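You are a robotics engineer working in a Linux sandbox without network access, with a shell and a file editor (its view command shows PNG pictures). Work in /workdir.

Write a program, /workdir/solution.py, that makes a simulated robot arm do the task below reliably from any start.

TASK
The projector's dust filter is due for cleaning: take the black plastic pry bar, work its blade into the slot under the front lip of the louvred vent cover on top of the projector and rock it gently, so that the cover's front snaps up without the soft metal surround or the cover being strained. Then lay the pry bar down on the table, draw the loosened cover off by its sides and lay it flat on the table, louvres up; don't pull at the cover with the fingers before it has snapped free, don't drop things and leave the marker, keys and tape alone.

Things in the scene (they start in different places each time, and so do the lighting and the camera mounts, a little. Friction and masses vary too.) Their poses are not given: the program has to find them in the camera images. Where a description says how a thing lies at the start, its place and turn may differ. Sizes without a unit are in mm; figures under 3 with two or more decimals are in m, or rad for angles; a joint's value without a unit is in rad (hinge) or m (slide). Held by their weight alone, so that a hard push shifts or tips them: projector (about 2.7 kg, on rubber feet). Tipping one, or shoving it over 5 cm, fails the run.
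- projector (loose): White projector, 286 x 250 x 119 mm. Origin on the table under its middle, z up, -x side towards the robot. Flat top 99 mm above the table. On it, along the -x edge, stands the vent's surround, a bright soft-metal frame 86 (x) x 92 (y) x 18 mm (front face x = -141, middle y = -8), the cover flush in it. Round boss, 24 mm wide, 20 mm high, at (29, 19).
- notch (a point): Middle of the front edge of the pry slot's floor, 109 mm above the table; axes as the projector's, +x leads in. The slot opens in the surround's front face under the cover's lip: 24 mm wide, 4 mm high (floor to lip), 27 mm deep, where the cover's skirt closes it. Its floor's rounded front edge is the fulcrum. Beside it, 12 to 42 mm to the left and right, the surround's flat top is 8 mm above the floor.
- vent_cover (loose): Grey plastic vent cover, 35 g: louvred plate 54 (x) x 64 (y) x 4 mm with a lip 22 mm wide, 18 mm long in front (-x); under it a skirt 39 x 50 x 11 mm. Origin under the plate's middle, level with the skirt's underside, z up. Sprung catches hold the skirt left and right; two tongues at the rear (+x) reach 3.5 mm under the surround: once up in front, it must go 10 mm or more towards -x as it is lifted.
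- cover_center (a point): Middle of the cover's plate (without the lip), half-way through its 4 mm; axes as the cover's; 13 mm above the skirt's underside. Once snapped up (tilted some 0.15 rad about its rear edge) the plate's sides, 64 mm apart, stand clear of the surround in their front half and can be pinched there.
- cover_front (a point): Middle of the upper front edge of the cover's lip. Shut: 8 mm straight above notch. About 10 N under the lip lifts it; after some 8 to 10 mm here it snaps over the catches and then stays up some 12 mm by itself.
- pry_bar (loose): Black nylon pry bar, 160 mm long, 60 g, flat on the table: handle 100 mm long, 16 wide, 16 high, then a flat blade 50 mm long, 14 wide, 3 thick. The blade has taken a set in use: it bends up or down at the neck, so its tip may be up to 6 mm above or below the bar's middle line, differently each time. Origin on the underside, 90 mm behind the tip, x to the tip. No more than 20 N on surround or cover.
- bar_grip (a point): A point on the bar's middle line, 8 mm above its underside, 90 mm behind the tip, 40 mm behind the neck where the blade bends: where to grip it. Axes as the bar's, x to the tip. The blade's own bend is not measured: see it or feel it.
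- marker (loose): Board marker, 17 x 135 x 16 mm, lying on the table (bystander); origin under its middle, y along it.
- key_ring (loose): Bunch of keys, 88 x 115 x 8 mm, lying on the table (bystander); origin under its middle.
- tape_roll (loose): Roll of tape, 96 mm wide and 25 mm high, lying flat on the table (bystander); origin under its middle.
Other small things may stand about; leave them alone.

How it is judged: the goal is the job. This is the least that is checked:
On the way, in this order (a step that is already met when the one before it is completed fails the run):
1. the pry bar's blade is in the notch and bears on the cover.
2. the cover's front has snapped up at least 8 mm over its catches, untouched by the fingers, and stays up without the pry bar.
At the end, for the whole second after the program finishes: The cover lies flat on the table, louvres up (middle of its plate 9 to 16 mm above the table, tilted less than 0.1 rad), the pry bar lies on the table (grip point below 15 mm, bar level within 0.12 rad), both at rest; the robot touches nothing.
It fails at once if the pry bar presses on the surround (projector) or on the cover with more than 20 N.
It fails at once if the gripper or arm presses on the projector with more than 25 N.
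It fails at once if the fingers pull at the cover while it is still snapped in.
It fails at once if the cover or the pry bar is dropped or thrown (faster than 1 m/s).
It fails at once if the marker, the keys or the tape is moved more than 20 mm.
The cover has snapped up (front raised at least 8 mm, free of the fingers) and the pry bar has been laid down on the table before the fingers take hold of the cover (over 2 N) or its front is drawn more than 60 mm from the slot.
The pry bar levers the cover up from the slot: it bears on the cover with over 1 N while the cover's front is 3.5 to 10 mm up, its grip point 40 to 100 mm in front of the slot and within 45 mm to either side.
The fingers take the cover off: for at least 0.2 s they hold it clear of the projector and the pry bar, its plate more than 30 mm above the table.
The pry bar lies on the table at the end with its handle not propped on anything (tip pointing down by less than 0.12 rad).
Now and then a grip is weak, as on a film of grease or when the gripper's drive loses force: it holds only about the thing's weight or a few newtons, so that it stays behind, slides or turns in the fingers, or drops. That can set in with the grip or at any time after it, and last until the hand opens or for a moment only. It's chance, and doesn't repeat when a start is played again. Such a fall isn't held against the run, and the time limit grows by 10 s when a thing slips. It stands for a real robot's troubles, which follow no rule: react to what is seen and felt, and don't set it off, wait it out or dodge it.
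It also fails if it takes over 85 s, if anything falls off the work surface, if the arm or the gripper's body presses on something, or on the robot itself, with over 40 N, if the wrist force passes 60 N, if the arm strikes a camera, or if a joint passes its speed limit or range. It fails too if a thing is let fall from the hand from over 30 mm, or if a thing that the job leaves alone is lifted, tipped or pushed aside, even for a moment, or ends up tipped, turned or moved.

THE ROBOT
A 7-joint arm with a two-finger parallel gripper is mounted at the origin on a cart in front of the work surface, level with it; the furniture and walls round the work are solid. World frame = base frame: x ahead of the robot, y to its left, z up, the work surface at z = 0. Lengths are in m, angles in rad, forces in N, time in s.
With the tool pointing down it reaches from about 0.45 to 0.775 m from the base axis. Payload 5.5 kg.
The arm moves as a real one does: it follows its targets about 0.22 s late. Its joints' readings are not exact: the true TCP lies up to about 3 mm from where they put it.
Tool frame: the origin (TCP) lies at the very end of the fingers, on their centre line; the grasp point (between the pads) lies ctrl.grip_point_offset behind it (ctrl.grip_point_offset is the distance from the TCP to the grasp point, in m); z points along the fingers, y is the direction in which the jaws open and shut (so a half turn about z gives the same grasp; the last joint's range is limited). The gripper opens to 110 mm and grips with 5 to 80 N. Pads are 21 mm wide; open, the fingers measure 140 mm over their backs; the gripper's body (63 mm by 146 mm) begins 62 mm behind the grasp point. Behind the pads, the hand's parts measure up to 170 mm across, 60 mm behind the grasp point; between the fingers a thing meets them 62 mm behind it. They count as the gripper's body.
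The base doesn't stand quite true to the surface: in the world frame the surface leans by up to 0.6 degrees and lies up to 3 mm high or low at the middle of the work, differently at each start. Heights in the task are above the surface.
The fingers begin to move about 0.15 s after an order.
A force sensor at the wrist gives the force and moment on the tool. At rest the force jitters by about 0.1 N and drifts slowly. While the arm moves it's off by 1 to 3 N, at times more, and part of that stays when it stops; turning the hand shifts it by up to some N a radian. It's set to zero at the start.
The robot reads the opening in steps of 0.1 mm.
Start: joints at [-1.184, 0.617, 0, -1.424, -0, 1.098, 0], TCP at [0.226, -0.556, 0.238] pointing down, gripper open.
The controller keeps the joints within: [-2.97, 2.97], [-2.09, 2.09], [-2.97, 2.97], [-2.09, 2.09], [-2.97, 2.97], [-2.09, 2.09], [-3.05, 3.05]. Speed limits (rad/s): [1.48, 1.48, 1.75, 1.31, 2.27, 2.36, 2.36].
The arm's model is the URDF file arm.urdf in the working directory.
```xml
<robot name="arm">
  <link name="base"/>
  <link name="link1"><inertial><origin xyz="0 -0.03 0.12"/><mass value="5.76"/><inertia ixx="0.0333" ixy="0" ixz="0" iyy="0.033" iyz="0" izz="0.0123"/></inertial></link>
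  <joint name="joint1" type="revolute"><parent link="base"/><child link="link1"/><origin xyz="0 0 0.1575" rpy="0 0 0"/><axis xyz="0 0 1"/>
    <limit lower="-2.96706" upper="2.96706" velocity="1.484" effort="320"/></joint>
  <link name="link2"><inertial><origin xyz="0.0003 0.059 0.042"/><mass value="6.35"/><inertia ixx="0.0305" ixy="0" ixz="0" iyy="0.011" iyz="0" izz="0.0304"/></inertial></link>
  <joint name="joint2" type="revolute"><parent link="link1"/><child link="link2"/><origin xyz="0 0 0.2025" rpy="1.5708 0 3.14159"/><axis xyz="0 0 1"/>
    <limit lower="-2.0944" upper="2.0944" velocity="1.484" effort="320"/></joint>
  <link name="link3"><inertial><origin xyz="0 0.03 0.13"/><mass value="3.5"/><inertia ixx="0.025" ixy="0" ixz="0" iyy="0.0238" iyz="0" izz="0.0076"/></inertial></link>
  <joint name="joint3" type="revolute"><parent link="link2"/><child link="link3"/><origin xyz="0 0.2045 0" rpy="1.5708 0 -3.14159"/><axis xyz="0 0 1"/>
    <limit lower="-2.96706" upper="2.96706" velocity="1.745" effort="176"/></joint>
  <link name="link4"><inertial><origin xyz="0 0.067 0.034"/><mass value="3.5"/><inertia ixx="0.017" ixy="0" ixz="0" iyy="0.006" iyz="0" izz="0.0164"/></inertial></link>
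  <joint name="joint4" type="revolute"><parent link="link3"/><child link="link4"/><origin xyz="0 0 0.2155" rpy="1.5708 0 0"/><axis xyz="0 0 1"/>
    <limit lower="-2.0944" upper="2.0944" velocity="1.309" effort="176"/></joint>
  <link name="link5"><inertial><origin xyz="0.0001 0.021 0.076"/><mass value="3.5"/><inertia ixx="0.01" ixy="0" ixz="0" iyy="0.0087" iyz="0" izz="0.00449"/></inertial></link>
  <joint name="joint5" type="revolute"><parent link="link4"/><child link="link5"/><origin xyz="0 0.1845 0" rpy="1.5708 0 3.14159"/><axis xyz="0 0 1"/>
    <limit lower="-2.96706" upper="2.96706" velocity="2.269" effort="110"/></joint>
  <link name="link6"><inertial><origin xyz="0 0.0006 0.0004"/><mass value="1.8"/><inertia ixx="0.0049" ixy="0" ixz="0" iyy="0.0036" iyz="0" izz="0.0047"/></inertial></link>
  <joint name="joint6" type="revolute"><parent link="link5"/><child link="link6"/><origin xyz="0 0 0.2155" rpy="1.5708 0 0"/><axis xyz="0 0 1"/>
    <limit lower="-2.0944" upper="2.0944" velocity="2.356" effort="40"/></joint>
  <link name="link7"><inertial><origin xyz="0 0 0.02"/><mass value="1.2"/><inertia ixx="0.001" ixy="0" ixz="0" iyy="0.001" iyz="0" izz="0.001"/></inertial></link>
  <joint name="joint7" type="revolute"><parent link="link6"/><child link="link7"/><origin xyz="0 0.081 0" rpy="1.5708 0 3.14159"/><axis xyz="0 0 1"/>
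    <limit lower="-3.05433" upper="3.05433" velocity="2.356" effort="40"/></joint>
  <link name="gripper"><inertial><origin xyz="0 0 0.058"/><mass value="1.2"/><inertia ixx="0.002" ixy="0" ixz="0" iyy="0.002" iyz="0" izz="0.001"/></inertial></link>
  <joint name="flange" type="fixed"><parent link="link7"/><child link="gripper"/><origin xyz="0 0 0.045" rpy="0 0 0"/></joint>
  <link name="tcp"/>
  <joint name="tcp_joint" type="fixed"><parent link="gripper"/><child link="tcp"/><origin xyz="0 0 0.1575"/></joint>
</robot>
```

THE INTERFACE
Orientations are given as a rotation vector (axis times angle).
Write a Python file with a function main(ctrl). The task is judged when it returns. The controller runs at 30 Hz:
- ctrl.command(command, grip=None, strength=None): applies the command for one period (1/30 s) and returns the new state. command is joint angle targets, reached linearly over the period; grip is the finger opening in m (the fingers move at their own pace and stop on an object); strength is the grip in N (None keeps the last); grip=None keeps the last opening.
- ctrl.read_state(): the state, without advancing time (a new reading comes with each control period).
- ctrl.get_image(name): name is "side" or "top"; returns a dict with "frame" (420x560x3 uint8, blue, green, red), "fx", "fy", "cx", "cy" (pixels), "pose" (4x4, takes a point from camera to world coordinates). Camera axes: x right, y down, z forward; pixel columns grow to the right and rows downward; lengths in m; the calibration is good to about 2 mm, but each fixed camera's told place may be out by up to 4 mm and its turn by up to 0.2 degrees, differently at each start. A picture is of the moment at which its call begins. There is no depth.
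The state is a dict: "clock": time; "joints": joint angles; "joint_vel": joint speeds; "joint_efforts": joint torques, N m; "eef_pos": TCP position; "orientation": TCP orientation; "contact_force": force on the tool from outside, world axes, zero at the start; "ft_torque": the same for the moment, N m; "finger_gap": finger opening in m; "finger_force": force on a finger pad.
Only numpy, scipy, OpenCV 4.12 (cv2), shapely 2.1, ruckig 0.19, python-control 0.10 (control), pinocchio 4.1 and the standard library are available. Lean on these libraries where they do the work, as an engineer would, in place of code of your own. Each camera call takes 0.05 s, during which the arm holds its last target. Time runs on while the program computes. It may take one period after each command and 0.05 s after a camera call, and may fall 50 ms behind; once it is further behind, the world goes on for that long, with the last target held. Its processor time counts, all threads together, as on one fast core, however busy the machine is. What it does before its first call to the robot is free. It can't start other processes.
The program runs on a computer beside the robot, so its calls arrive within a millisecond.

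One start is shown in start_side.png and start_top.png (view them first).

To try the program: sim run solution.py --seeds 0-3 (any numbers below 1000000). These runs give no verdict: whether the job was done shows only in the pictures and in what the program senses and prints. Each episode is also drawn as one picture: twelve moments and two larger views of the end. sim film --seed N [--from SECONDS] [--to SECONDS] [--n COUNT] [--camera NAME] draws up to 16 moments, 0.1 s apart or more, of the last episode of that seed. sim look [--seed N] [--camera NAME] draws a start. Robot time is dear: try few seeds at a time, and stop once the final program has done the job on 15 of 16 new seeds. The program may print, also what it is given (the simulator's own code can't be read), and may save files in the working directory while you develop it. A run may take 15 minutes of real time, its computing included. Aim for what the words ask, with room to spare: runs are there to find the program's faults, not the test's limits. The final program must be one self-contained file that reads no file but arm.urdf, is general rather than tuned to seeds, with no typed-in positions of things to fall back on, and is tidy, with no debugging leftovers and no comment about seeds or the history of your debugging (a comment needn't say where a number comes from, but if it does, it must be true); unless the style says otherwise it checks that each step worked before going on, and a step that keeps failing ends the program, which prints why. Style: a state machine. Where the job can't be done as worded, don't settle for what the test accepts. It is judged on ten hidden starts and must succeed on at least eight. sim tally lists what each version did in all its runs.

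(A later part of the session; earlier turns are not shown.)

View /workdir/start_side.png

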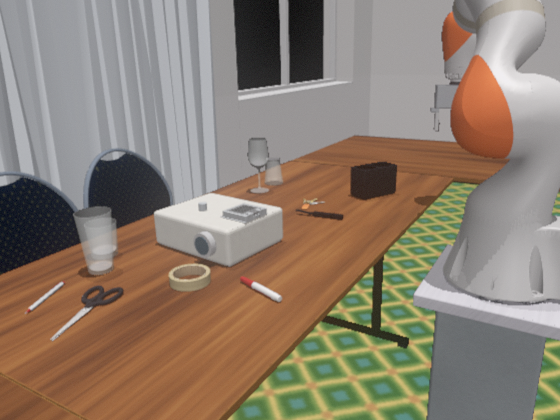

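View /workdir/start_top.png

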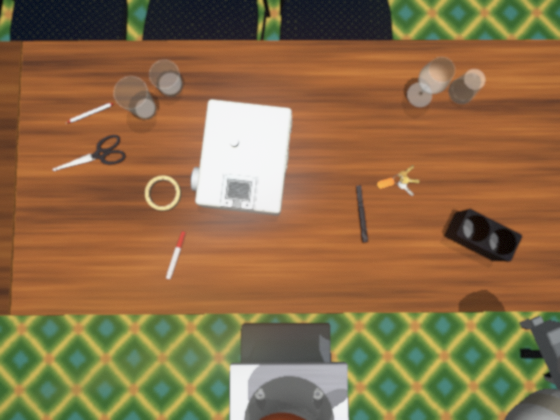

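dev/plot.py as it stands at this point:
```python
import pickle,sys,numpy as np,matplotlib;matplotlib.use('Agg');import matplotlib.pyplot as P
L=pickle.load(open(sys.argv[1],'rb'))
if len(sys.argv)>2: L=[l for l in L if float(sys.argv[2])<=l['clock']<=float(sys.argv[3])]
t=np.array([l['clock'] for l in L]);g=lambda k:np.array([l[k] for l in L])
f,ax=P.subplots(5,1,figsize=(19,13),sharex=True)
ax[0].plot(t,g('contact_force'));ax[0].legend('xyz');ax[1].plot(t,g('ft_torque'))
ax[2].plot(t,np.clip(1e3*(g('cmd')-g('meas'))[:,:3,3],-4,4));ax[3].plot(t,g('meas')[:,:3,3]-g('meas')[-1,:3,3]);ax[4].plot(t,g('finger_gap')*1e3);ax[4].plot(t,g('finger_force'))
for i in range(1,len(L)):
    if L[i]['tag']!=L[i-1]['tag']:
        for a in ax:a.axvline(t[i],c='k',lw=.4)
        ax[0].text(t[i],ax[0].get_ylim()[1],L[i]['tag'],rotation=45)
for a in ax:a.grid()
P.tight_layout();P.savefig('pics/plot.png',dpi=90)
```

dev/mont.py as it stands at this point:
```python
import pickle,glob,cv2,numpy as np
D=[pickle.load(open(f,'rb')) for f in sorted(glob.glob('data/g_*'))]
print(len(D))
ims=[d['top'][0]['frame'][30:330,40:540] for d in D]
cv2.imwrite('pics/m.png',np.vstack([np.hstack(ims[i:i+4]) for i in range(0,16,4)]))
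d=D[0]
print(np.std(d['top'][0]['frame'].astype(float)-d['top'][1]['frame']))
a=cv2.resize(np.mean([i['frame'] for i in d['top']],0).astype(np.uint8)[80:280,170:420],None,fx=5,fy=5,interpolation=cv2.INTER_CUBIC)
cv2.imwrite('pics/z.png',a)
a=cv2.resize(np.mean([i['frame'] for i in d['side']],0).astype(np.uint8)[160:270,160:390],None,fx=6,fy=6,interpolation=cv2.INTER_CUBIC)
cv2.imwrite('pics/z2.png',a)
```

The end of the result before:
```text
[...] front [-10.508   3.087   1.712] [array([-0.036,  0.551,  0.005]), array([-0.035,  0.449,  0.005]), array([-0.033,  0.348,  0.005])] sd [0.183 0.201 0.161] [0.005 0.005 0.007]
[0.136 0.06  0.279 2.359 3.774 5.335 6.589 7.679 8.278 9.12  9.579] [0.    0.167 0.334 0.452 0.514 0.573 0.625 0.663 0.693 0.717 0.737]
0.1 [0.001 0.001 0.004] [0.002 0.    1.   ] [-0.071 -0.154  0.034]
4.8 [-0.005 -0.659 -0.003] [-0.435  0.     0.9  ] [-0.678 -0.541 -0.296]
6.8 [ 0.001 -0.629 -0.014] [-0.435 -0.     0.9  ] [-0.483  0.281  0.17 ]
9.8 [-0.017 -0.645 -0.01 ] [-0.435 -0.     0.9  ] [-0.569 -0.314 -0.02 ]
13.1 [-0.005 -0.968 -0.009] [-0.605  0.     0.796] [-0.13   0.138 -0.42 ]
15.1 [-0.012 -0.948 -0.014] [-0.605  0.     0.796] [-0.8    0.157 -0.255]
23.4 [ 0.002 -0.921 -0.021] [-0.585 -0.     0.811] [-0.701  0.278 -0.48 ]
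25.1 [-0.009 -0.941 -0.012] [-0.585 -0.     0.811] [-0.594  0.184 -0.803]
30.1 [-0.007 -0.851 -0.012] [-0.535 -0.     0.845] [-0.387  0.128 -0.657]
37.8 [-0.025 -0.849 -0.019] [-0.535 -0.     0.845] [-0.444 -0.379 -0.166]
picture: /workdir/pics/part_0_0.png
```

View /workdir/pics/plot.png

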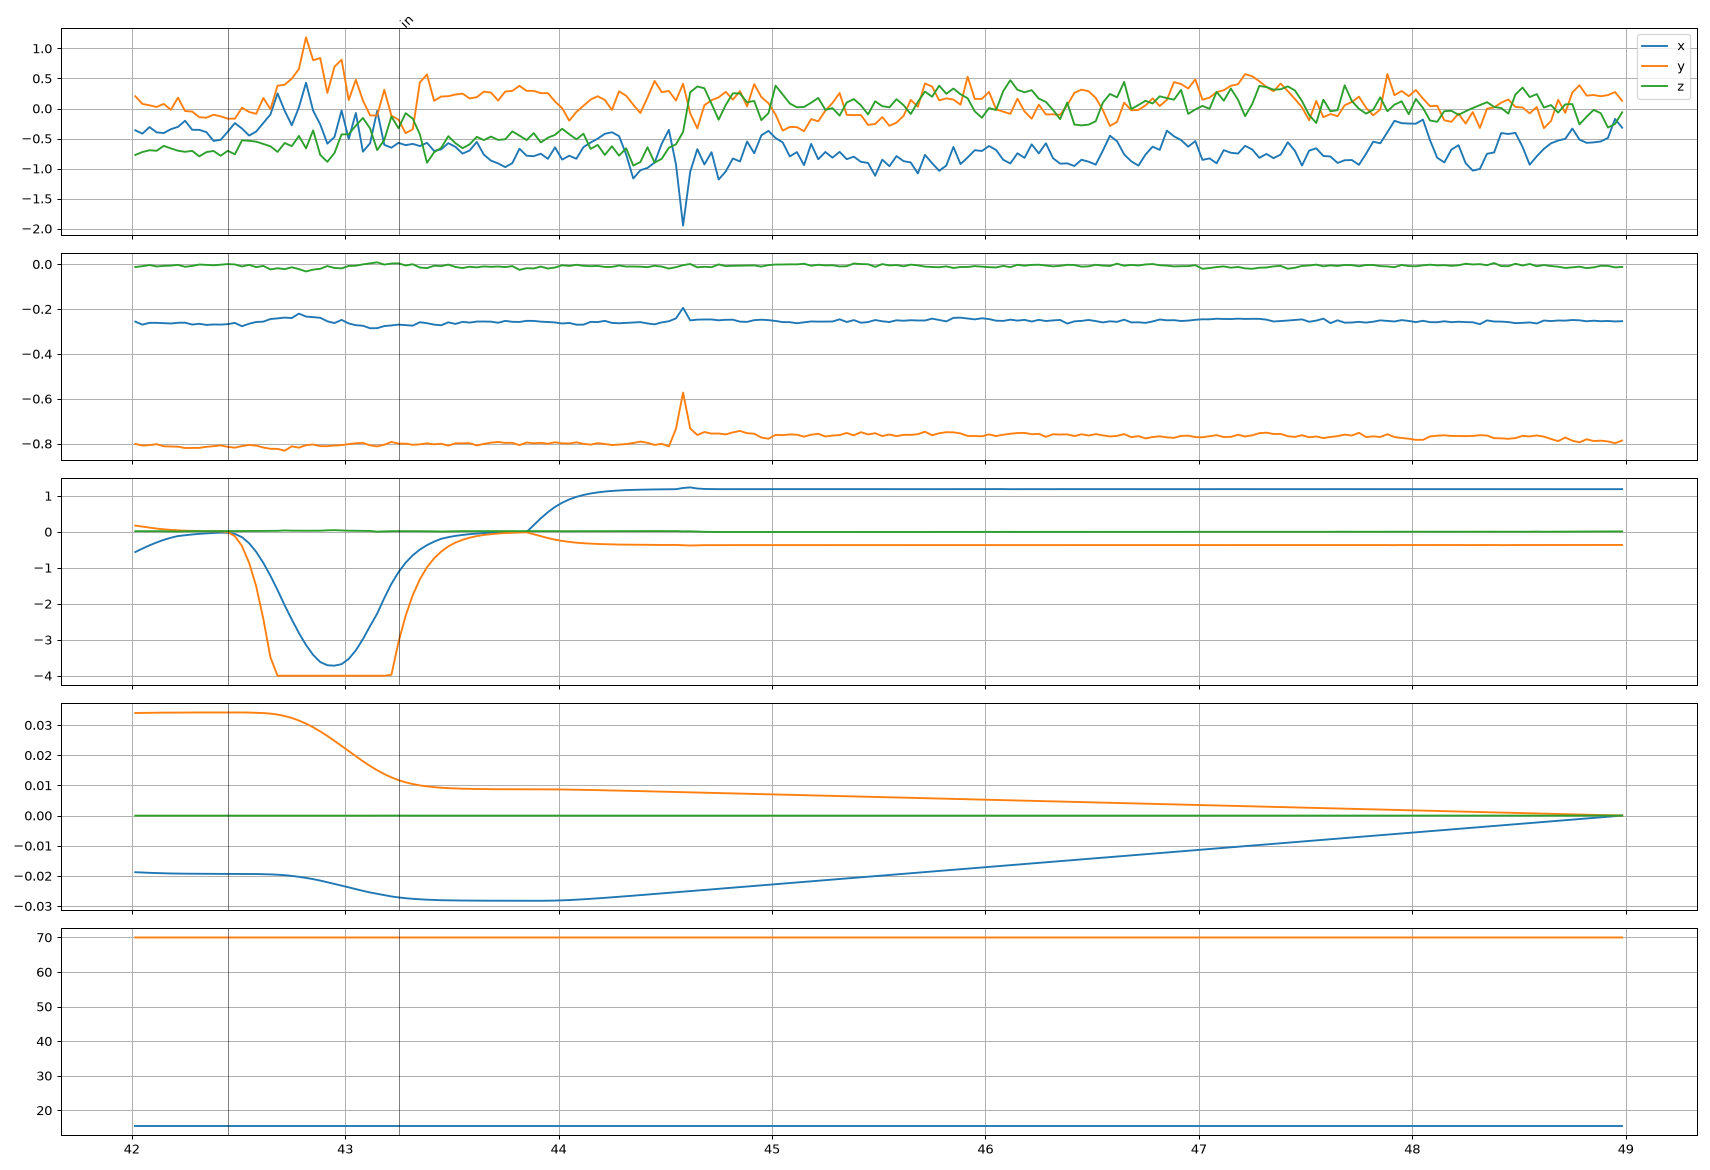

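```bash
cd /workdir; cat > solution.py <<'E'
"""Pry the vent cover off a projector and lay bar and cover on the table.

The top camera finds things to within a centimetre. The slot leaves half a millimetre of play,
so it is then located by touch, with the bar's tip. The job is a state machine (class Job):
each state checks its result and returns the next state, or raises Fault.

Frames are pinocchio SE3s. The hand frame lies at the TCP, with x along the held bar and z up
the fingers. A positive pitch turns a frame's nose down. Units: m, rad, N, s.
"""
from collections import Counter, deque

import cv2
import numpy as np
import pinocchio as pin
import ruckig
from scipy.spatial.transform import Rotation

DT = 1 / 30
UP = np.array([0.0, 0.0, 1.0])

# Robot
SENSOR_HEIGHT = 0.2025          # wrist sensor above the TCP
PAD_HALF_WIDTH = 0.0105
JOINT_SPEED = np.array([1.48, 1.48, 1.75, 1.31, 2.27, 2.36, 2.36])
JOINT_RANGE = np.array([2.97, 2.09, 2.97, 2.09, 2.97, 2.09, 3.05])
TRAVEL_HEIGHT = 0.17
BUMP_FORCE = 12.0

# Projector; the vent's measures are taken from the notch
PROJECTOR_SIZE = np.array([0.286, 0.250, 0.099])
NOTCH_IN_PROJECTOR = (-0.141, -0.008, 0.109)
SURROUND_TOP = 0.008
SURROUND_HALF_WIDTH = 0.046
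LEDGE_Y = 0.027                 # middle of the flat top beside the slot
SLOT_HEIGHT = 0.004

# Bar
BAR_LENGTH = 0.160
BAR_WIDTH = 0.016
GRIP_TO_TIP = 0.090
BLADE_LENGTH = 0.050
BLADE_HALF_WIDTH = 0.007
BLADE_HALF_THICKNESS = 0.0015
MAX_BEND = 0.006
BAR_OPENING = 0.046
BAR_STRENGTH = 80.0

# Prying
INSERT_DEPTH = 0.020
ROCK_ANGLE = 0.47
ROCK_SPEED = 0.15

# Cover
COVER_WIDTH = 0.064
COVER_LENGTH = 0.072
COVER_TILT = 0.15
PINCH_X = 0.029
COVER_OPENING = 0.075
COVER_STRENGTH = 20.0

MAX_FAULTS = 3                  # per state


class Fault(Exception):
    """A step did not work."""


def frame(x=0.0, y=0.0, z=0.0, yaw=0.0, pitch=0.0):
    return pin.SE3(pin.rpy.rpyToMatrix(0.0, pitch, yaw), np.array([x, y, z], float))


def shifted(pose, offset):
    return pin.SE3(pose.rotation, pose.translation + offset)


def at_height(pose, z):
    return shifted(pose, UP * (z - pose.translation[2]))


# ---------------------------------------------------------------------------------- vision

CELL = 0.002
MAP_X = np.arange(0.24, 1.04, CELL)
MAP_Y = np.arange(-0.56, 0.56, CELL)
MAP_XY = np.stack(np.meshgrid(MAP_X, MAP_Y), -1)


def sample(cam, points):
    """Colours that the camera sees at a 2-D array of world points."""
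    p = (points - cam["pose"][:3, 3]) @ cam["pose"][:3, :3]
    u = cam["fx"] * p[..., 0] / p[..., 2] + cam["cx"]
    v = cam["fy"] * p[..., 1] / p[..., 2] + cam["cy"]
    return cv2.remap(cam["frame"], u.astype(np.float32), v.astype(np.float32),
                     cv2.INTER_LINEAR).astype(np.float32)


def plan_view(cam, z):
    """The picture laid out on the map's grid, true to scale at height z."""
    return sample(cam, np.dstack([MAP_XY, np.full(MAP_XY.shape[:2], z)]))


def patch(cam, pose, xs, ys):
    """The picture laid out on a grid in a frame's x-y plane."""
    x, y = np.meshgrid(xs, ys)
    return sample(cam, np.dstack([x, y, np.zeros_like(x)]) @ pose.rotation.T + pose.translation)


def warmth(bgr):
    """High for wood, lit or shaded; near zero for black, grey and white."""
    return (bgr[..., 2] - bgr[..., 0]) / (bgr[..., 2] + bgr[..., 0] + 1)


def wood_colour(view):
    return np.median(view[::5, ::5].reshape(-1, 3), axis=0)


def boxes(mask):
    """(frame on the table, length, width) of each blob; x runs along it, away from the robot."""
    contours, _ = cv2.findContours(mask.astype(np.uint8), cv2.RETR_EXTERNAL, cv2.CHAIN_APPROX_SIMPLE)
    for contour in contours:
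        if cv2.contourArea(contour) < 100:
            continue
        (i, j), (length, width), angle = cv2.minAreaRect(contour)
        if length < width:
            length, width, angle = width, length, angle + 90
        yaw = np.radians((angle + 90) % 180 - 90)
        yield (frame(MAP_X[0] + i * CELL, MAP_Y[0] + j * CELL, yaw=yaw),
               (length + 1) * CELL, (width + 1) * CELL)


def find_projector(cam):
    view = plan_view(cam, PROJECTOR_SIZE[2] - 0.004).min(axis=2)
    white = (view > 0.6 * np.percentile(view, 97)).astype(np.uint8)
    white = cv2.morphologyEx(white, cv2.MORPH_CLOSE, np.ones((5, 5)))
    white = cv2.morphologyEx(white, cv2.MORPH_OPEN, cv2.getStructuringElement(cv2.MORPH_ELLIPSE, (7, 7)))
    for pose, length, width in boxes(white):
        if np.allclose((length, width), PROJECTOR_SIZE[:2], atol=0.016):
            return pose
    raise Fault("the projector is not in sight")


def find_bar(cam, z=0.011):
    """The frame on the table under the bar's grip point, x to the tip."""
    view = plan_view(cam, z)
    wood = wood_colour(view)
    dark = (warmth(view) < 0.65 * warmth(wood)) & (view[..., 2] < 0.8 * wood[2])
    found = [(abs(length - BAR_LENGTH), pose) for pose, length, width in boxes(dark)
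             if abs(length - BAR_LENGTH) < 0.02 and width < 0.03]
    if not found:
        raise Fault("the pry bar is not in sight")
    pose = min(found, key=lambda f: f[0])[1]
    xs, ys = np.arange(-0.072, 0.0725, 0.001), np.arange(-0.016, 0.0165, 0.001)
    strip = warmth(patch(cam, at_height(pose, z), xs, ys))
    widths = (strip < 0.65 * warmth(wood)).sum(axis=0)
    if widths[xs > 0.035].mean() > widths[xs < -0.035].mean() + 0.5:
        pose = pose * frame(yaw=np.pi)
    return pose * frame(BAR_LENGTH / 2 - GRIP_TO_TIP)


def find_free_place(cam, projector, radius):
    """A bare patch of table in easy reach, as near to the vent as there is room for the hand."""
    view = plan_view(cam, 0.0)
    wood = wood_colour(view)
    shares = view / (view.sum(axis=2, keepdims=True) + 1)
    bare = (np.abs(shares - wood / wood.sum()).sum(axis=2) < 0.16) & (view[..., 2] < 1.45 * wood[2])
    things = cv2.morphologyEx((~bare).astype(np.uint8), cv2.MORPH_OPEN, np.ones((2, 2)))
    bulky = cv2.morphologyEx(things, cv2.MORPH_OPEN, np.ones((20, 20)))
    room = np.minimum(cv2.distanceTransform(1 - things, cv2.DIST_L2, 3) * CELL - radius,
                      cv2.distanceTransform(1 - bulky, cv2.DIST_L2, 3) * CELL - 0.11)
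    reach = np.linalg.norm(MAP_XY, axis=2)
    room[(reach < 0.46) | (reach > 0.68)] = -1
    if room.max() < 0:
        raise Fault("there is no free place on the table")
    vent = projector.act(np.array(NOTCH_IN_PROJECTOR))[:2]
    score = np.minimum(room, 0.02) - 0.03 * np.linalg.norm(MAP_XY - vent, axis=2)
    return MAP_XY.reshape(-1, 2)[np.argmax(np.where(room >= 0, score, -1))]


# ------------------------------------------------------------------------------------- arm

class Arm:
    """Kinematics, guarded motions and the wrist's sense of touch."""

    TCP_TO_HAND = frame(pitch=np.pi)
    USED_JOINTS = [0, 1, 3, 4, 5, 6]        # joint 3 stays at zero: elbow up

    def __init__(self, ctrl):
        self.model = pin.buildModelFromUrdf("arm.urdf")
        self.data = self.model.createData()
        self.tcp = self.model.getFrameId("tcp")
        self.ctrl = ctrl
        self.state = ctrl.read_state()
        self.q = np.array(self.state["joints"])
        self.home = self.q.copy()
        self.wrenches = deque([np.zeros(6)], maxlen=6)
        self.zero = np.zeros(6)
        self.held_width = None

    def fk(self, q):
        pin.framesForwardKinematics(self.model, self.data, q)
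        return self.data.oMf[self.tcp] * self.TCP_TO_HAND

    def ik(self, pose, margin=0.01):
        """Joint angles for a pose of the hand, or None."""
        q, goal = self.q.copy(), pose * self.TCP_TO_HAND
        for _ in range(40):
            pin.framesForwardKinematics(self.model, self.data, q)
            error = pin.log6(self.data.oMf[self.tcp].actInv(goal)).vector
            if np.abs(error).max() < 1e-6:
                return q if np.all(np.abs(q) < JOINT_RANGE - margin) else None
            jac = pin.computeFrameJacobian(self.model, self.data, q, self.tcp)[:, self.USED_JOINTS]
            dq = np.linalg.solve(jac.T @ jac + 1e-5 * np.eye(6), jac.T @ error)
            q[self.USED_JOINTS] += dq / max(1.0, np.abs(dq).max() / 0.3)
        return None

    def joints_for(self, pose):
        q = self.ik(pose)
        if q is None:
            raise Fault("a pose is out of reach")
        return q

    @property
    def target(self):
        return self.fk(self.q)

    @property
    def pose(self):
        return self.fk(np.array(self.state["joints"]))

    @property
    def gap(self):
        return self.state["finger_gap"]

    @property
    def wrench(self):
        return self.wrenches[-1] - self.zero

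    def force_at(self, point):
        """The force on a point of the hand frame. Its level part is taken from the moment,
        which is much less noisy than the force reading."""
        lever = self.pose.rotation @ (point - UP * SENSOR_HEIGHT)
        _, _, fz, mx, my, _ = self.wrench
        return np.array([(my + lever[0] * fz) / lever[2], (lever[1] * fz - mx) / lever[2], fz])

    def command(self, q, **grip):
        step = q - self.q
        self.q = self.q + step / max(1.0, np.max(np.abs(step) / (0.85 * JOINT_SPEED * DT)))
        self.state = self.ctrl.command(self.q, **grip)
        self.wrenches.append(np.r_[self.state["contact_force"], self.state["ft_torque"]])
        if self.held_width and self.gap < self.held_width - 0.006:
            self.held_width = None
            raise Fault("it slipped out of the fingers")

    def step(self, pose):
        self.command(self.joints_for(pose))

    def wait(self, seconds, **grip):
        for _ in range(max(1, round(seconds / DT))):
            self.command(self.q, **grip)

    def settle(self):
        """Let the arm catch up with its target, then zero the wrist's readings."""
        for _ in range(30):
            if np.abs(self.state["joints"] - self.q).max() < 0.001:
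                break
            self.command(self.q)
        self.wait(4 * DT)
        self.zero = np.mean(list(self.wrenches)[-4:], axis=0)

    def follow(self, joints_at, speed, accel):
        """Run along joints_at(0..1) with limited jerk; stop on bumping into something."""
        problem, path = ruckig.InputParameter(1), ruckig.Trajectory(1)
        problem.current_position, problem.target_position = [0.0], [1.0]
        problem.max_velocity, problem.max_acceleration, problem.max_jerk = [speed], [accel], [12 * accel]
        ruckig.Ruckig(1).calculate(problem, path)
        before = np.linalg.norm(self.wrenches[-1][:3])
        for t in np.arange(DT, path.duration + DT, DT):
            self.command(joints_at(path.at_time(min(t, path.duration))[0][0]))
            if np.linalg.norm(self.wrenches[-1][:3]) > before + BUMP_FORCE:
                self.q = np.array(self.state["joints"])
                self.wait(0.2)
                raise Fault("the hand bumped into something")

    def move(self, goal, speed=0.25, about=pin.SE3.Identity()):
        """Take the frame `about`, fixed in the hand, to the goal in a straight line."""
        start, back = self.target * about, about.inverse()
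        shift = goal.translation - start.translation
        turn = pin.log3(start.rotation.T @ goal.rotation)
        length = max(np.linalg.norm(shift), 0.25 * np.linalg.norm(turn), 1e-4)
        self.follow(lambda u: self.joints_for(
            pin.SE3(start.rotation @ pin.exp3(u * turn), start.translation + u * shift) * back),
            speed / length, 0.9 / length)

    def swing(self, q):
        """Travel in joint space, more slowly with something in the hand."""
        start = self.q
        length = max(np.max(np.abs(q - start) / JOINT_SPEED), 1e-4)
        speed = 0.45 if self.held_width else 0.7
        self.follow(lambda u: start + u * (q - start), speed / length, 1.4 / length)

    def rise(self):
        if self.target.translation[2] < TRAVEL_HEIGHT - 0.001:
            self.move(at_height(self.target, TRAVEL_HEIGHT))

    def travel(self, goal):
        """Up, across, and down to the goal."""
        self.rise()
        self.swing(self.joints_for(at_height(goal, TRAVEL_HEIGHT)))
        self.move(goal)

    def touch(self, direction, distance, speed, point=np.zeros(3), threshold=1.5, stiffness=20e3):
        """Feel along a direction with a point of the hand frame, and spring back on contact.
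        Returns the hand's pose at first contact and the wrench at the peak, or (None, None)."""
        self.settle()
        start, travelled = self.target, 0.0
        while travelled < distance + 0.25 * speed:
            travelled += speed * DT
            self.step(shifted(start, direction * travelled))
            push = -self.force_at(point) @ direction
            if push < threshold:
                continue
            depth = (self.pose.translation - start.translation) @ direction - push / stiffness
            peaks = []
            for back in (0.6, 0.6, 0.6, 0.3):
                self.step(shifted(start, direction * (depth - back * speed)))
                peaks.append((-self.force_at(point) @ direction, self.wrench))
            peak, wrench = max(peaks, key=lambda p: p[0])
            if peak > threshold:
                return shifted(start, direction * depth), wrench
            travelled = depth
        return None, None

    def grasp(self, width, strength):
        self.wait(0.3, grip=0.0, strength=strength)
        for _ in range(30):
            gap = self.gap
            self.wait(2 * DT)
            if abs(self.gap - gap) < 0.0002:
                break
        if abs(self.gap - width) > 0.004:
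            raise Fault(f"the fingers closed to {self.gap * 1e3:.0f} mm, not {width * 1e3:.0f} mm")
        self.held_width = width

    def release(self, opening):
        self.held_width = None
        self.wait(0.4, grip=opening)


# ------------------------------------------------------------------------------------- job

class Job:
    """The state machine."""

    def __init__(self, ctrl):
        self.ctrl = ctrl
        self.arm = Arm(ctrl)

    def run(self):
        state = self.survey
        while state:
            state = state()

    # Helpers

    def tip_to(self, x, y, z, yaw=0.0, pitch=0.0, speed=0.15):
        self.arm.move(self.notch * frame(x, y, z, yaw, pitch), speed, about=self.tip)

    def tip_touch(self, direction, distance, speed, what, **options):
        """Returns the hand's pose at contact and the wrench."""
        hand, wrench = self.arm.touch(self.notch.rotation @ np.array(direction, float), distance, speed,
                                      point=self.tip.translation, **options)
        if hand is None:
            raise Fault(f"the blade did not feel {what}")
        return hand, wrench

    def tip_in_notch(self, hand):
        return self.notch.actInv(hand * self.tip).translation

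    def rocked(self, angle):
        """The tip's pose with the blade in the slot, rocked about the floor's front edge."""
        return self.notch * frame(0.001, pitch=-angle) * frame(INSERT_DEPTH - 0.001, 0, BLADE_HALF_THICKNESS)

    def lean_needed(self):
        """How far the hand must lean towards the bar's tip for the elbow to allow the rocking."""
        worst = frame(z=-MAX_BEND, pitch=MAX_BEND / BLADE_LENGTH)
        for lean in np.arange(0.15, 0.65, 0.05):
            hand = (self.rocked(ROCK_ANGLE) * worst.inverse()
                    * frame(-GRIP_TO_TIP - 0.008, 0, -0.004, pitch=lean))
            if self.arm.ik(hand, margin=0.02) is not None:
                return lean
        raise Fault("the vent is out of reach")

    # States

    def survey(self):
        cam = self.ctrl.get_image("top")
        self.projector = find_projector(cam)
        self.notch = self.projector * frame(*NOTCH_IN_PROJECTOR)
        self.bar = find_bar(cam)
        self.cover_place = find_free_place(cam, self.projector, 0.07)
        return self.pick_bar

    def pick_bar(self):
        arm = self.arm
        lean = self.lean_needed()
        corner = PAD_HALF_WIDTH * np.sin(lean)
        arm.wait(DT, grip=BAR_OPENING)
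        arm.travel(self.bar * frame(z=corner + 0.011, pitch=lean))
        hand, _ = arm.touch(-UP, 0.022, 0.009)
        if hand is None:
            raise Fault("the fingers did not feel the table")
        self.table_z = hand.translation[2] - corner
        self.bar_hand = shifted(hand, 0.001 * UP)
        arm.step(self.bar_hand)
        arm.wait(0.1)
        arm.grasp(BAR_WIDTH, BAR_STRENGTH)
        self.tip = self.bar_hand.actInv(self.bar * frame(GRIP_TO_TIP, 0, self.table_z + BAR_WIDTH / 2))
        self.notch = at_height(self.notch, self.table_z + NOTCH_IN_PROJECTOR[2])
        return self.feel_bend

    def feel_bend(self):
        """Lower the level bar on to the surround: the height at contact tells the blade's bend."""
        level = SURROUND_TOP + BLADE_HALF_THICKNESS
        overlap = 0.014
        self.arm.travel(self.notch * frame(overlap, LEDGE_Y, level + 0.012) * self.tip.inverse())
        hand, _ = self.tip_touch((0, 0, -1), 0.023, 0.010, "the surround's top", stiffness=4.5e3)
        bend = level - self.tip_in_notch(hand)[2]
        if bend > 0:
            bend *= BLADE_LENGTH / (BLADE_LENGTH - overlap)
        likely = np.clip(bend, -MAX_BEND, MAX_BEND)
        self.tip = self.tip * frame(z=likely, pitch=-likely / BLADE_LENGTH)
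        self.notch = shifted(self.notch, UP * (likely - bend))
        print('bend', bend, 'table', self.table_z) #DBG
        return self.feel_side

    def feel_side(self):
        """Touch the surround's side with the tip's corner. The moment about the vertical also
        tells how far the tip stands out from the hand."""
        y = SURROUND_HALF_WIDTH + BLADE_HALF_WIDTH + 0.015
        self.tip_to(0.018, LEDGE_Y, 0.015)
        self.tip_to(0.020, y, 0.015, yaw=-0.08)
        self.tip_to(0.020, y, 0.001, yaw=-0.08)
        hand, wrench = self.tip_touch((0, -1, 0), 0.030, 0.011, "the surround's side",
                                      threshold=1.0, stiffness=5e3)
        corner = (hand * self.tip).act(np.array([0, -BLADE_HALF_WIDTH, 0]))
        lever = corner - hand.act(UP * SENSOR_HEIGHT)
        excess = wrench[5] - np.cross(lever, wrench[:3])[2]
        longer = np.clip(excess / (wrench[:3] @ self.notch.rotation[:, 1]), -0.009, 0.009)
        sideways = self.notch.actInv(corner)[1] - SURROUND_HALF_WIDTH
        self.tip = self.tip * frame(longer)
        self.notch = self.notch * frame(longer, sideways)
        print('side', sideways, 'longer', longer, wrench) #DBG
        return self.feel_front

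    def feel_front(self):
        self.tip_to(-0.009, SURROUND_HALF_WIDTH + 0.014, 0.001)
        self.tip_to(-0.009, LEDGE_Y, 0.001)
        hand, _ = self.tip_touch((1, 0, 0), 0.020, 0.007, "the surround's front", threshold=0.8, stiffness=10e3)
        print('front', self.tip_in_notch(hand)) #DBG
        self.notch = self.notch * frame(self.tip_in_notch(hand)[0])
        return self.feel_height

    def feel_height(self):
        level = SURROUND_TOP + BLADE_HALF_THICKNESS
        self.tip_to(-0.003, LEDGE_Y, level + 0.005)
        self.tip_to(0.005, LEDGE_Y, level + 0.004)
        hand, _ = self.tip_touch((0, 0, -1), 0.009, 0.006, "the surround's top", stiffness=4.5e3)
        print('height', self.tip_in_notch(hand)[2] - level) #DBG
        self.notch = self.notch * frame(z=self.tip_in_notch(hand)[2] - level)
        return self.insert

    def insert(self):
        """Slide the blade in, giving way up and down."""
        arm = self.arm
        z = SLOT_HEIGHT / 2 - 0.0002
        self.tip_to(-0.005, LEDGE_Y / 2, 0.013)
        self.tip_to(-0.004, 0, z)
        arm.settle()
        x = -0.004
        while x < INSERT_DEPTH:
            force = self.notch.rotation.T @ arm.force_at(self.tip.translation)
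            if force[0] < -5:
                self.tip_to(-0.006, 0, z)
                raise Fault("the blade does not go into the slot")
            x += (0.006 if x < 0.002 else 0.012) * DT
            z += 0.0004 * force[2] * DT
            arm.step(self.notch * frame(x, 0, z) * self.tip.inverse())
        print('insert z', z) #DBG
        arm.wait(0.3)
        return self.rock

    def rock(self):
        arm = self.arm
        angle, lift = 0.0, 0.0
        while angle < ROCK_ANGLE:
            angle += ROCK_SPEED * DT
            lift += 0.0003 * (arm.wrench[2] + 2.0) * DT
            arm.step(shifted(self.rocked(angle), UP * lift) * self.tip.inverse())
        print('lift', lift) #DBG
        arm.wait(0.4)
        while angle > 0:
            angle -= 0.5 * DT
            arm.step(shifted(self.rocked(angle), UP * 0.002) * self.tip.inverse())
        return self.check_snap

    def check_snap(self):
        """The level blade must be free to rise in the slot, and find its floor where it was."""
        self.tip_to(0.012, 0, 0.004)
        hand, _ = self.arm.touch(UP, 0.005, 0.010, self.tip.translation)
        if hand is not None:
            raise Fault("the cover has not snapped up")
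        self.tip_to(0.008, 0, 0.005)
        hand, _ = self.tip_touch((0, 0, -1), 0.007, 0.007, "the slot's floor", stiffness=4.5e3)
        print('floor', self.tip_in_notch(hand)) #DBG
        self.tip_to(-0.02, 0, 0.006)
        return self.stow_bar

    def stow_bar(self):
        arm = self.arm
        arm.travel(shifted(self.bar_hand, 0.004 * UP))
        hand, _ = arm.touch(-UP, 0.008, 0.007)
        print('stow', hand.translation - self.bar_hand.translation) #DBG
        arm.step(hand)
        arm.release(BAR_OPENING)
        arm.rise()
        return self.pinch_cover

    def pinch_cover(self):
        arm = self.arm
        arm.wait(DT, grip=COVER_OPENING)
        arm.travel(self.notch * frame(PINCH_X, 0, SURROUND_TOP + 0.018))
        arm.move(self.notch * frame(PINCH_X, 0, SURROUND_TOP + 0.006), 0.04)
        hand, _ = arm.touch(-UP, 0.012, 0.004)
        print('pinch', self.notch.actInv(hand).translation) #DBG
        arm.step(shifted(hand, 0.0006 * UP))
        arm.settle()
        arm.grasp(COVER_WIDTH, COVER_STRENGTH)
        print('gap', arm.gap) #DBG
        return self.draw_cover

    def draw_cover(self):
        arm = self.arm
        start, offset = arm.target, np.zeros(3)
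        while offset[0] > -0.014:
            force = self.notch.rotation.T @ arm.wrench[:3]
            if np.linalg.norm(force) > 12:
                raise Fault("the cover is stuck")
            offset += (np.array([-0.008, 0, 0.004]) + 0.0005 * force) * DT
            arm.step(shifted(start, self.notch.rotation @ offset))
        print('draw', offset) #DBG
        arm.move(arm.target * frame(-0.004, 0, 0.02), 0.04)
        return self.lay_cover

    def lay_cover(self):
        arm = self.arm
        x, y = self.cover_place
        arm.travel(frame(x, y, self.table_z + 0.022, np.arctan2(y, x), COVER_TILT))
        hand, _ = arm.touch(-UP, 0.025, 0.008)
        print('lay', hand.translation[2] - self.table_z) #DBG
        arm.step(hand)
        arm.release(COVER_OPENING + 0.01)
        arm.rise()
        arm.swing(arm.home)
        arm.settle()
        self.ctrl.get_image("top")
        return None


def main(ctrl):
    Job(ctrl).run()
E
cat > dev/h.py <<'E'
# development harness: logs everything, runs solution.py unchanged
import pickle,os,sys,time,traceback,numpy as np
np.set_printoptions(precision=4,suppress=True,linewidth=150)
S={'__name__':'sol'};exec(compile(open('/workdir/solution.py').read(),'solution.py','exec'),S)
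class Spy:
    def __init__(s,c): s.c=c;s.log=[];s.tag='';s.ims=[];s.grip_point_offset=c.grip_point_offset;s.t0=0;s.now=0
    def read_state(s): return s.c.read_state()
    def get_image(s,n):
        i=s.c.get_image(n);s.ims.append((s.now,n,i));return i
    def command(s,q,grip=None,strength=None):
        if 'inject' in globals(): grip,strength=inject(s,grip,strength)
        st=s.c.command(q,grip=grip,strength=strength);s.now=st['clock'];s.log.append(dict(st,q=np.array(q),tag=s.tag));return st
def main(ctrl):
    spy=Spy(ctrl);job=S['Job'](spy);seq=[]
    import functools
    for n in STATES:
        if not hasattr(job,n): continue
        def w(f,n):
            @functools.wraps(f)
            def g(*a,**k):
                spy.tag=n;spy.t0=spy.now;seq.append('%s@%.1f'%(n,spy.now));return f(*a,**k)
            return g
        setattr(job,n,w(getattr(job,n),n))
    try: job.run()
    except Exception: traceback.print_exc(file=sys.stdout)
    name='%.3f_%.3f'%tuple(spy.ims[0][2]['pose'][:2,3])
    for l in spy.log: l['cmd']=job.arm.fk(l['q']).homogeneous;l['meas']=job.arm.fk(np.array(l['joints'])).homogeneous
    pickle.dump(spy.log,open('/workdir/logs/%s.pkl'%name,'wb'))
    pickle.dump((spy.ims,job.notch.homogeneous,getattr(job,'tip',job.notch).homogeneous),open('/workdir/logs/%s.ims'%name,'wb'))
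    pk={}
    for l in spy.log: pk[l['tag']]=max(pk.get(l['tag'],0),round(float(np.linalg.norm(l['contact_force'])),1))
    print(name,' '.join(seq));print('peaks',pk)
STATES='survey pick_bar feel_bend feel_side feel_front feel_height insert rock check_snap stow_bar pinch_cover draw_cover lay_cover inspect back_out look_again find_cover regrasp_cover let_go'.split()
E
mkdir -p logs; cat > dev/t2.py <<'E'
import sys;sys.path.insert(0,'.')
from solution import *
import pickle,glob,time
ims=[]
for f in sorted(glob.glob('data/g_*')):
    cam=pickle.load(open(f,'rb'))['top'][0];t=time.time()
    p=find_projector(cam);b=find_bar(cam);c=find_free_place(cam,p,.07)
    print(p.translation.round(3),b.translation.round(3),b.rotation[:2,0].round(2),c,round(time.time()-t,3))
    v=plan_view(cam,0).astype(np.uint8);cv2.circle(v,(int((c[0]-MAP_X[0])/CELL),int((c[1]-MAP_Y[0])/CELL)),22,(0,255,0),2);ims.append(v[:,:250])
cv2.imwrite('pics/m.png',np.vstack([np.hstack(ims[:8]),np.hstack(ims[8:])]))
E
python3 dev/t2.py && sim run dev/h.py --seeds 0 && python3 dev/plot.py logs/*.pkl
```

View /workdir/pics/plot.png

View /workdir/pics/m.png

```text
[ 0.658 -0.033  0.   ] [0.439 0.165 0.   ] [ 1.   -0.08] [ 0.422 -0.186] 0.069
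[ 0.743 -0.032  0.   ] [ 0.455 -0.289  0.   ] [ 0.96 -0.29] [0.482 0.032] 0.052
[0.663 0.017 0.   ] [ 0.402 -0.367  0.   ] [ 1.   -0.08] [ 0.428 -0.172] 0.052
[0.71  0.067 0.   ] [ 0.518 -0.228  0.   ] [ 0.99 -0.14] [0.446 0.122] 0.057
[ 0.732 -0.029  0.   ] [0.463 0.172 0.   ] [ 0.92 -0.4 ] [0.464 0.004] 0.049
[0.696 0.105 0.   ] [0.485 0.377 0.   ] [0.99 0.14] [0.432 0.166] 0.048
[ 0.705 -0.068  0.   ] [0.465 0.211 0.   ] [1.   0.06] [ 0.426 -0.176] 0.05
[ 0.71  -0.063  0.   ] [0.452 0.212 0.   ] [ 0.86 -0.51] [0.458 0.062] 0.051
[0.669 0.082 0.   ] [ 0.384 -0.229  0.   ] [ 0.96 -0.27] [ 0.446 -0.118] 0.051
[0.694 0.068 0.   ] [0.382 0.258 0.   ] [1. 0.] [ 0.452 -0.086] 0.06
[ 0.642 -0.111  0.   ] [ 0.43  -0.329  0.   ] [ 0.95 -0.32] [0.446 0.12 ] 0.051
[ 0.696 -0.067  0.   ] [ 0.382 -0.337  0.   ] [ 0.87 -0.5 ] [0.454 0.078] 0.052
[ 0.65  -0.023  0.   ] [ 0.486 -0.24   0.   ] [0.95 0.32] [0.428 0.174] 0.052
[ 0.711 -0.052  0.   ] [ 0.428 -0.219  0.   ] [0.95 0.32] [0.456 0.074] 0.051
[0.667 0.061 0.   ] [ 0.543 -0.201  0.   ] [0.98 0.2 ] [ 0.444 -0.124] 0.052
[0.741 0.045 0.   ] [ 0.437 -0.249  0.   ] [0.98 0.2 ] [0.48  0.116] 0.052
seed 0: ran (46.02 s)
  peaks (forces smoothed over 0.04 s; joint_speed as a share of its limit): {'wrist_N': 17.94, 'joint_speed': 0.63}
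  printed:
    bend 0.0030914061612440664 table 9.11551106969272e-05
    side -0.008645370593955572 longer 0.009 [-0.7688  3.0325  0.1914  0.7259 -0.0084  0.1754]
    front [0.0028 0.027  0.001 ]
    height -0.0001391988019659087
    insert z 0.0016084360480957494
    lift 0.0057473122512422675
    floor [0.008  0.     0.0011]
    stow [-0.      0.      0.0005]
    pinch [0.029  0.     0.0085]
    gap 0.06369
    Traceback (most recent call last):
      File "/workdir/dev/h.py", line 24, in main
        try: job.run()
             ~~~~~~~^^
      File "solution.py", line 361, in run
        state = state()
      File "/workdir/dev/h.py", line 21, in g
        spy.tag=n;spy.t0=spy.now;seq.append('%s@%.1f'%(n,spy.now));return f(*a,**k)
                                                                          ~^^^^^^^^
      File "solution.py", line 547, in draw_cover
        raise Fault("the cover is stuck")
    sol.Fault: the cover is stuck
    0.460_0.016 survey@0.0 pick_bar@0.0 feel_bend@4.9 feel_side@10.2 feel_front@14.4 feel_height@17.9 insert@20.2 rock@24.2 check_snap@28.7 stow_bar@32.5 pinch_cover@38.2 draw_cover@43.0
    peaks {'pick_bar': 18.8, 'feel_bend': 5.2, 'feel_side': 3.5, 'feel_front': 6.4, 'feel_height': 2.3, 'insert': 1.8, 'rock': 18.3, 'check_snap': 3.1, 'stow_bar': 18.5, 'pinch_cover': 18.7, 'draw_cover': 12.3}
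seed 0 drawn, picture: /workdir/pics/film_18_0.png
1 run
```

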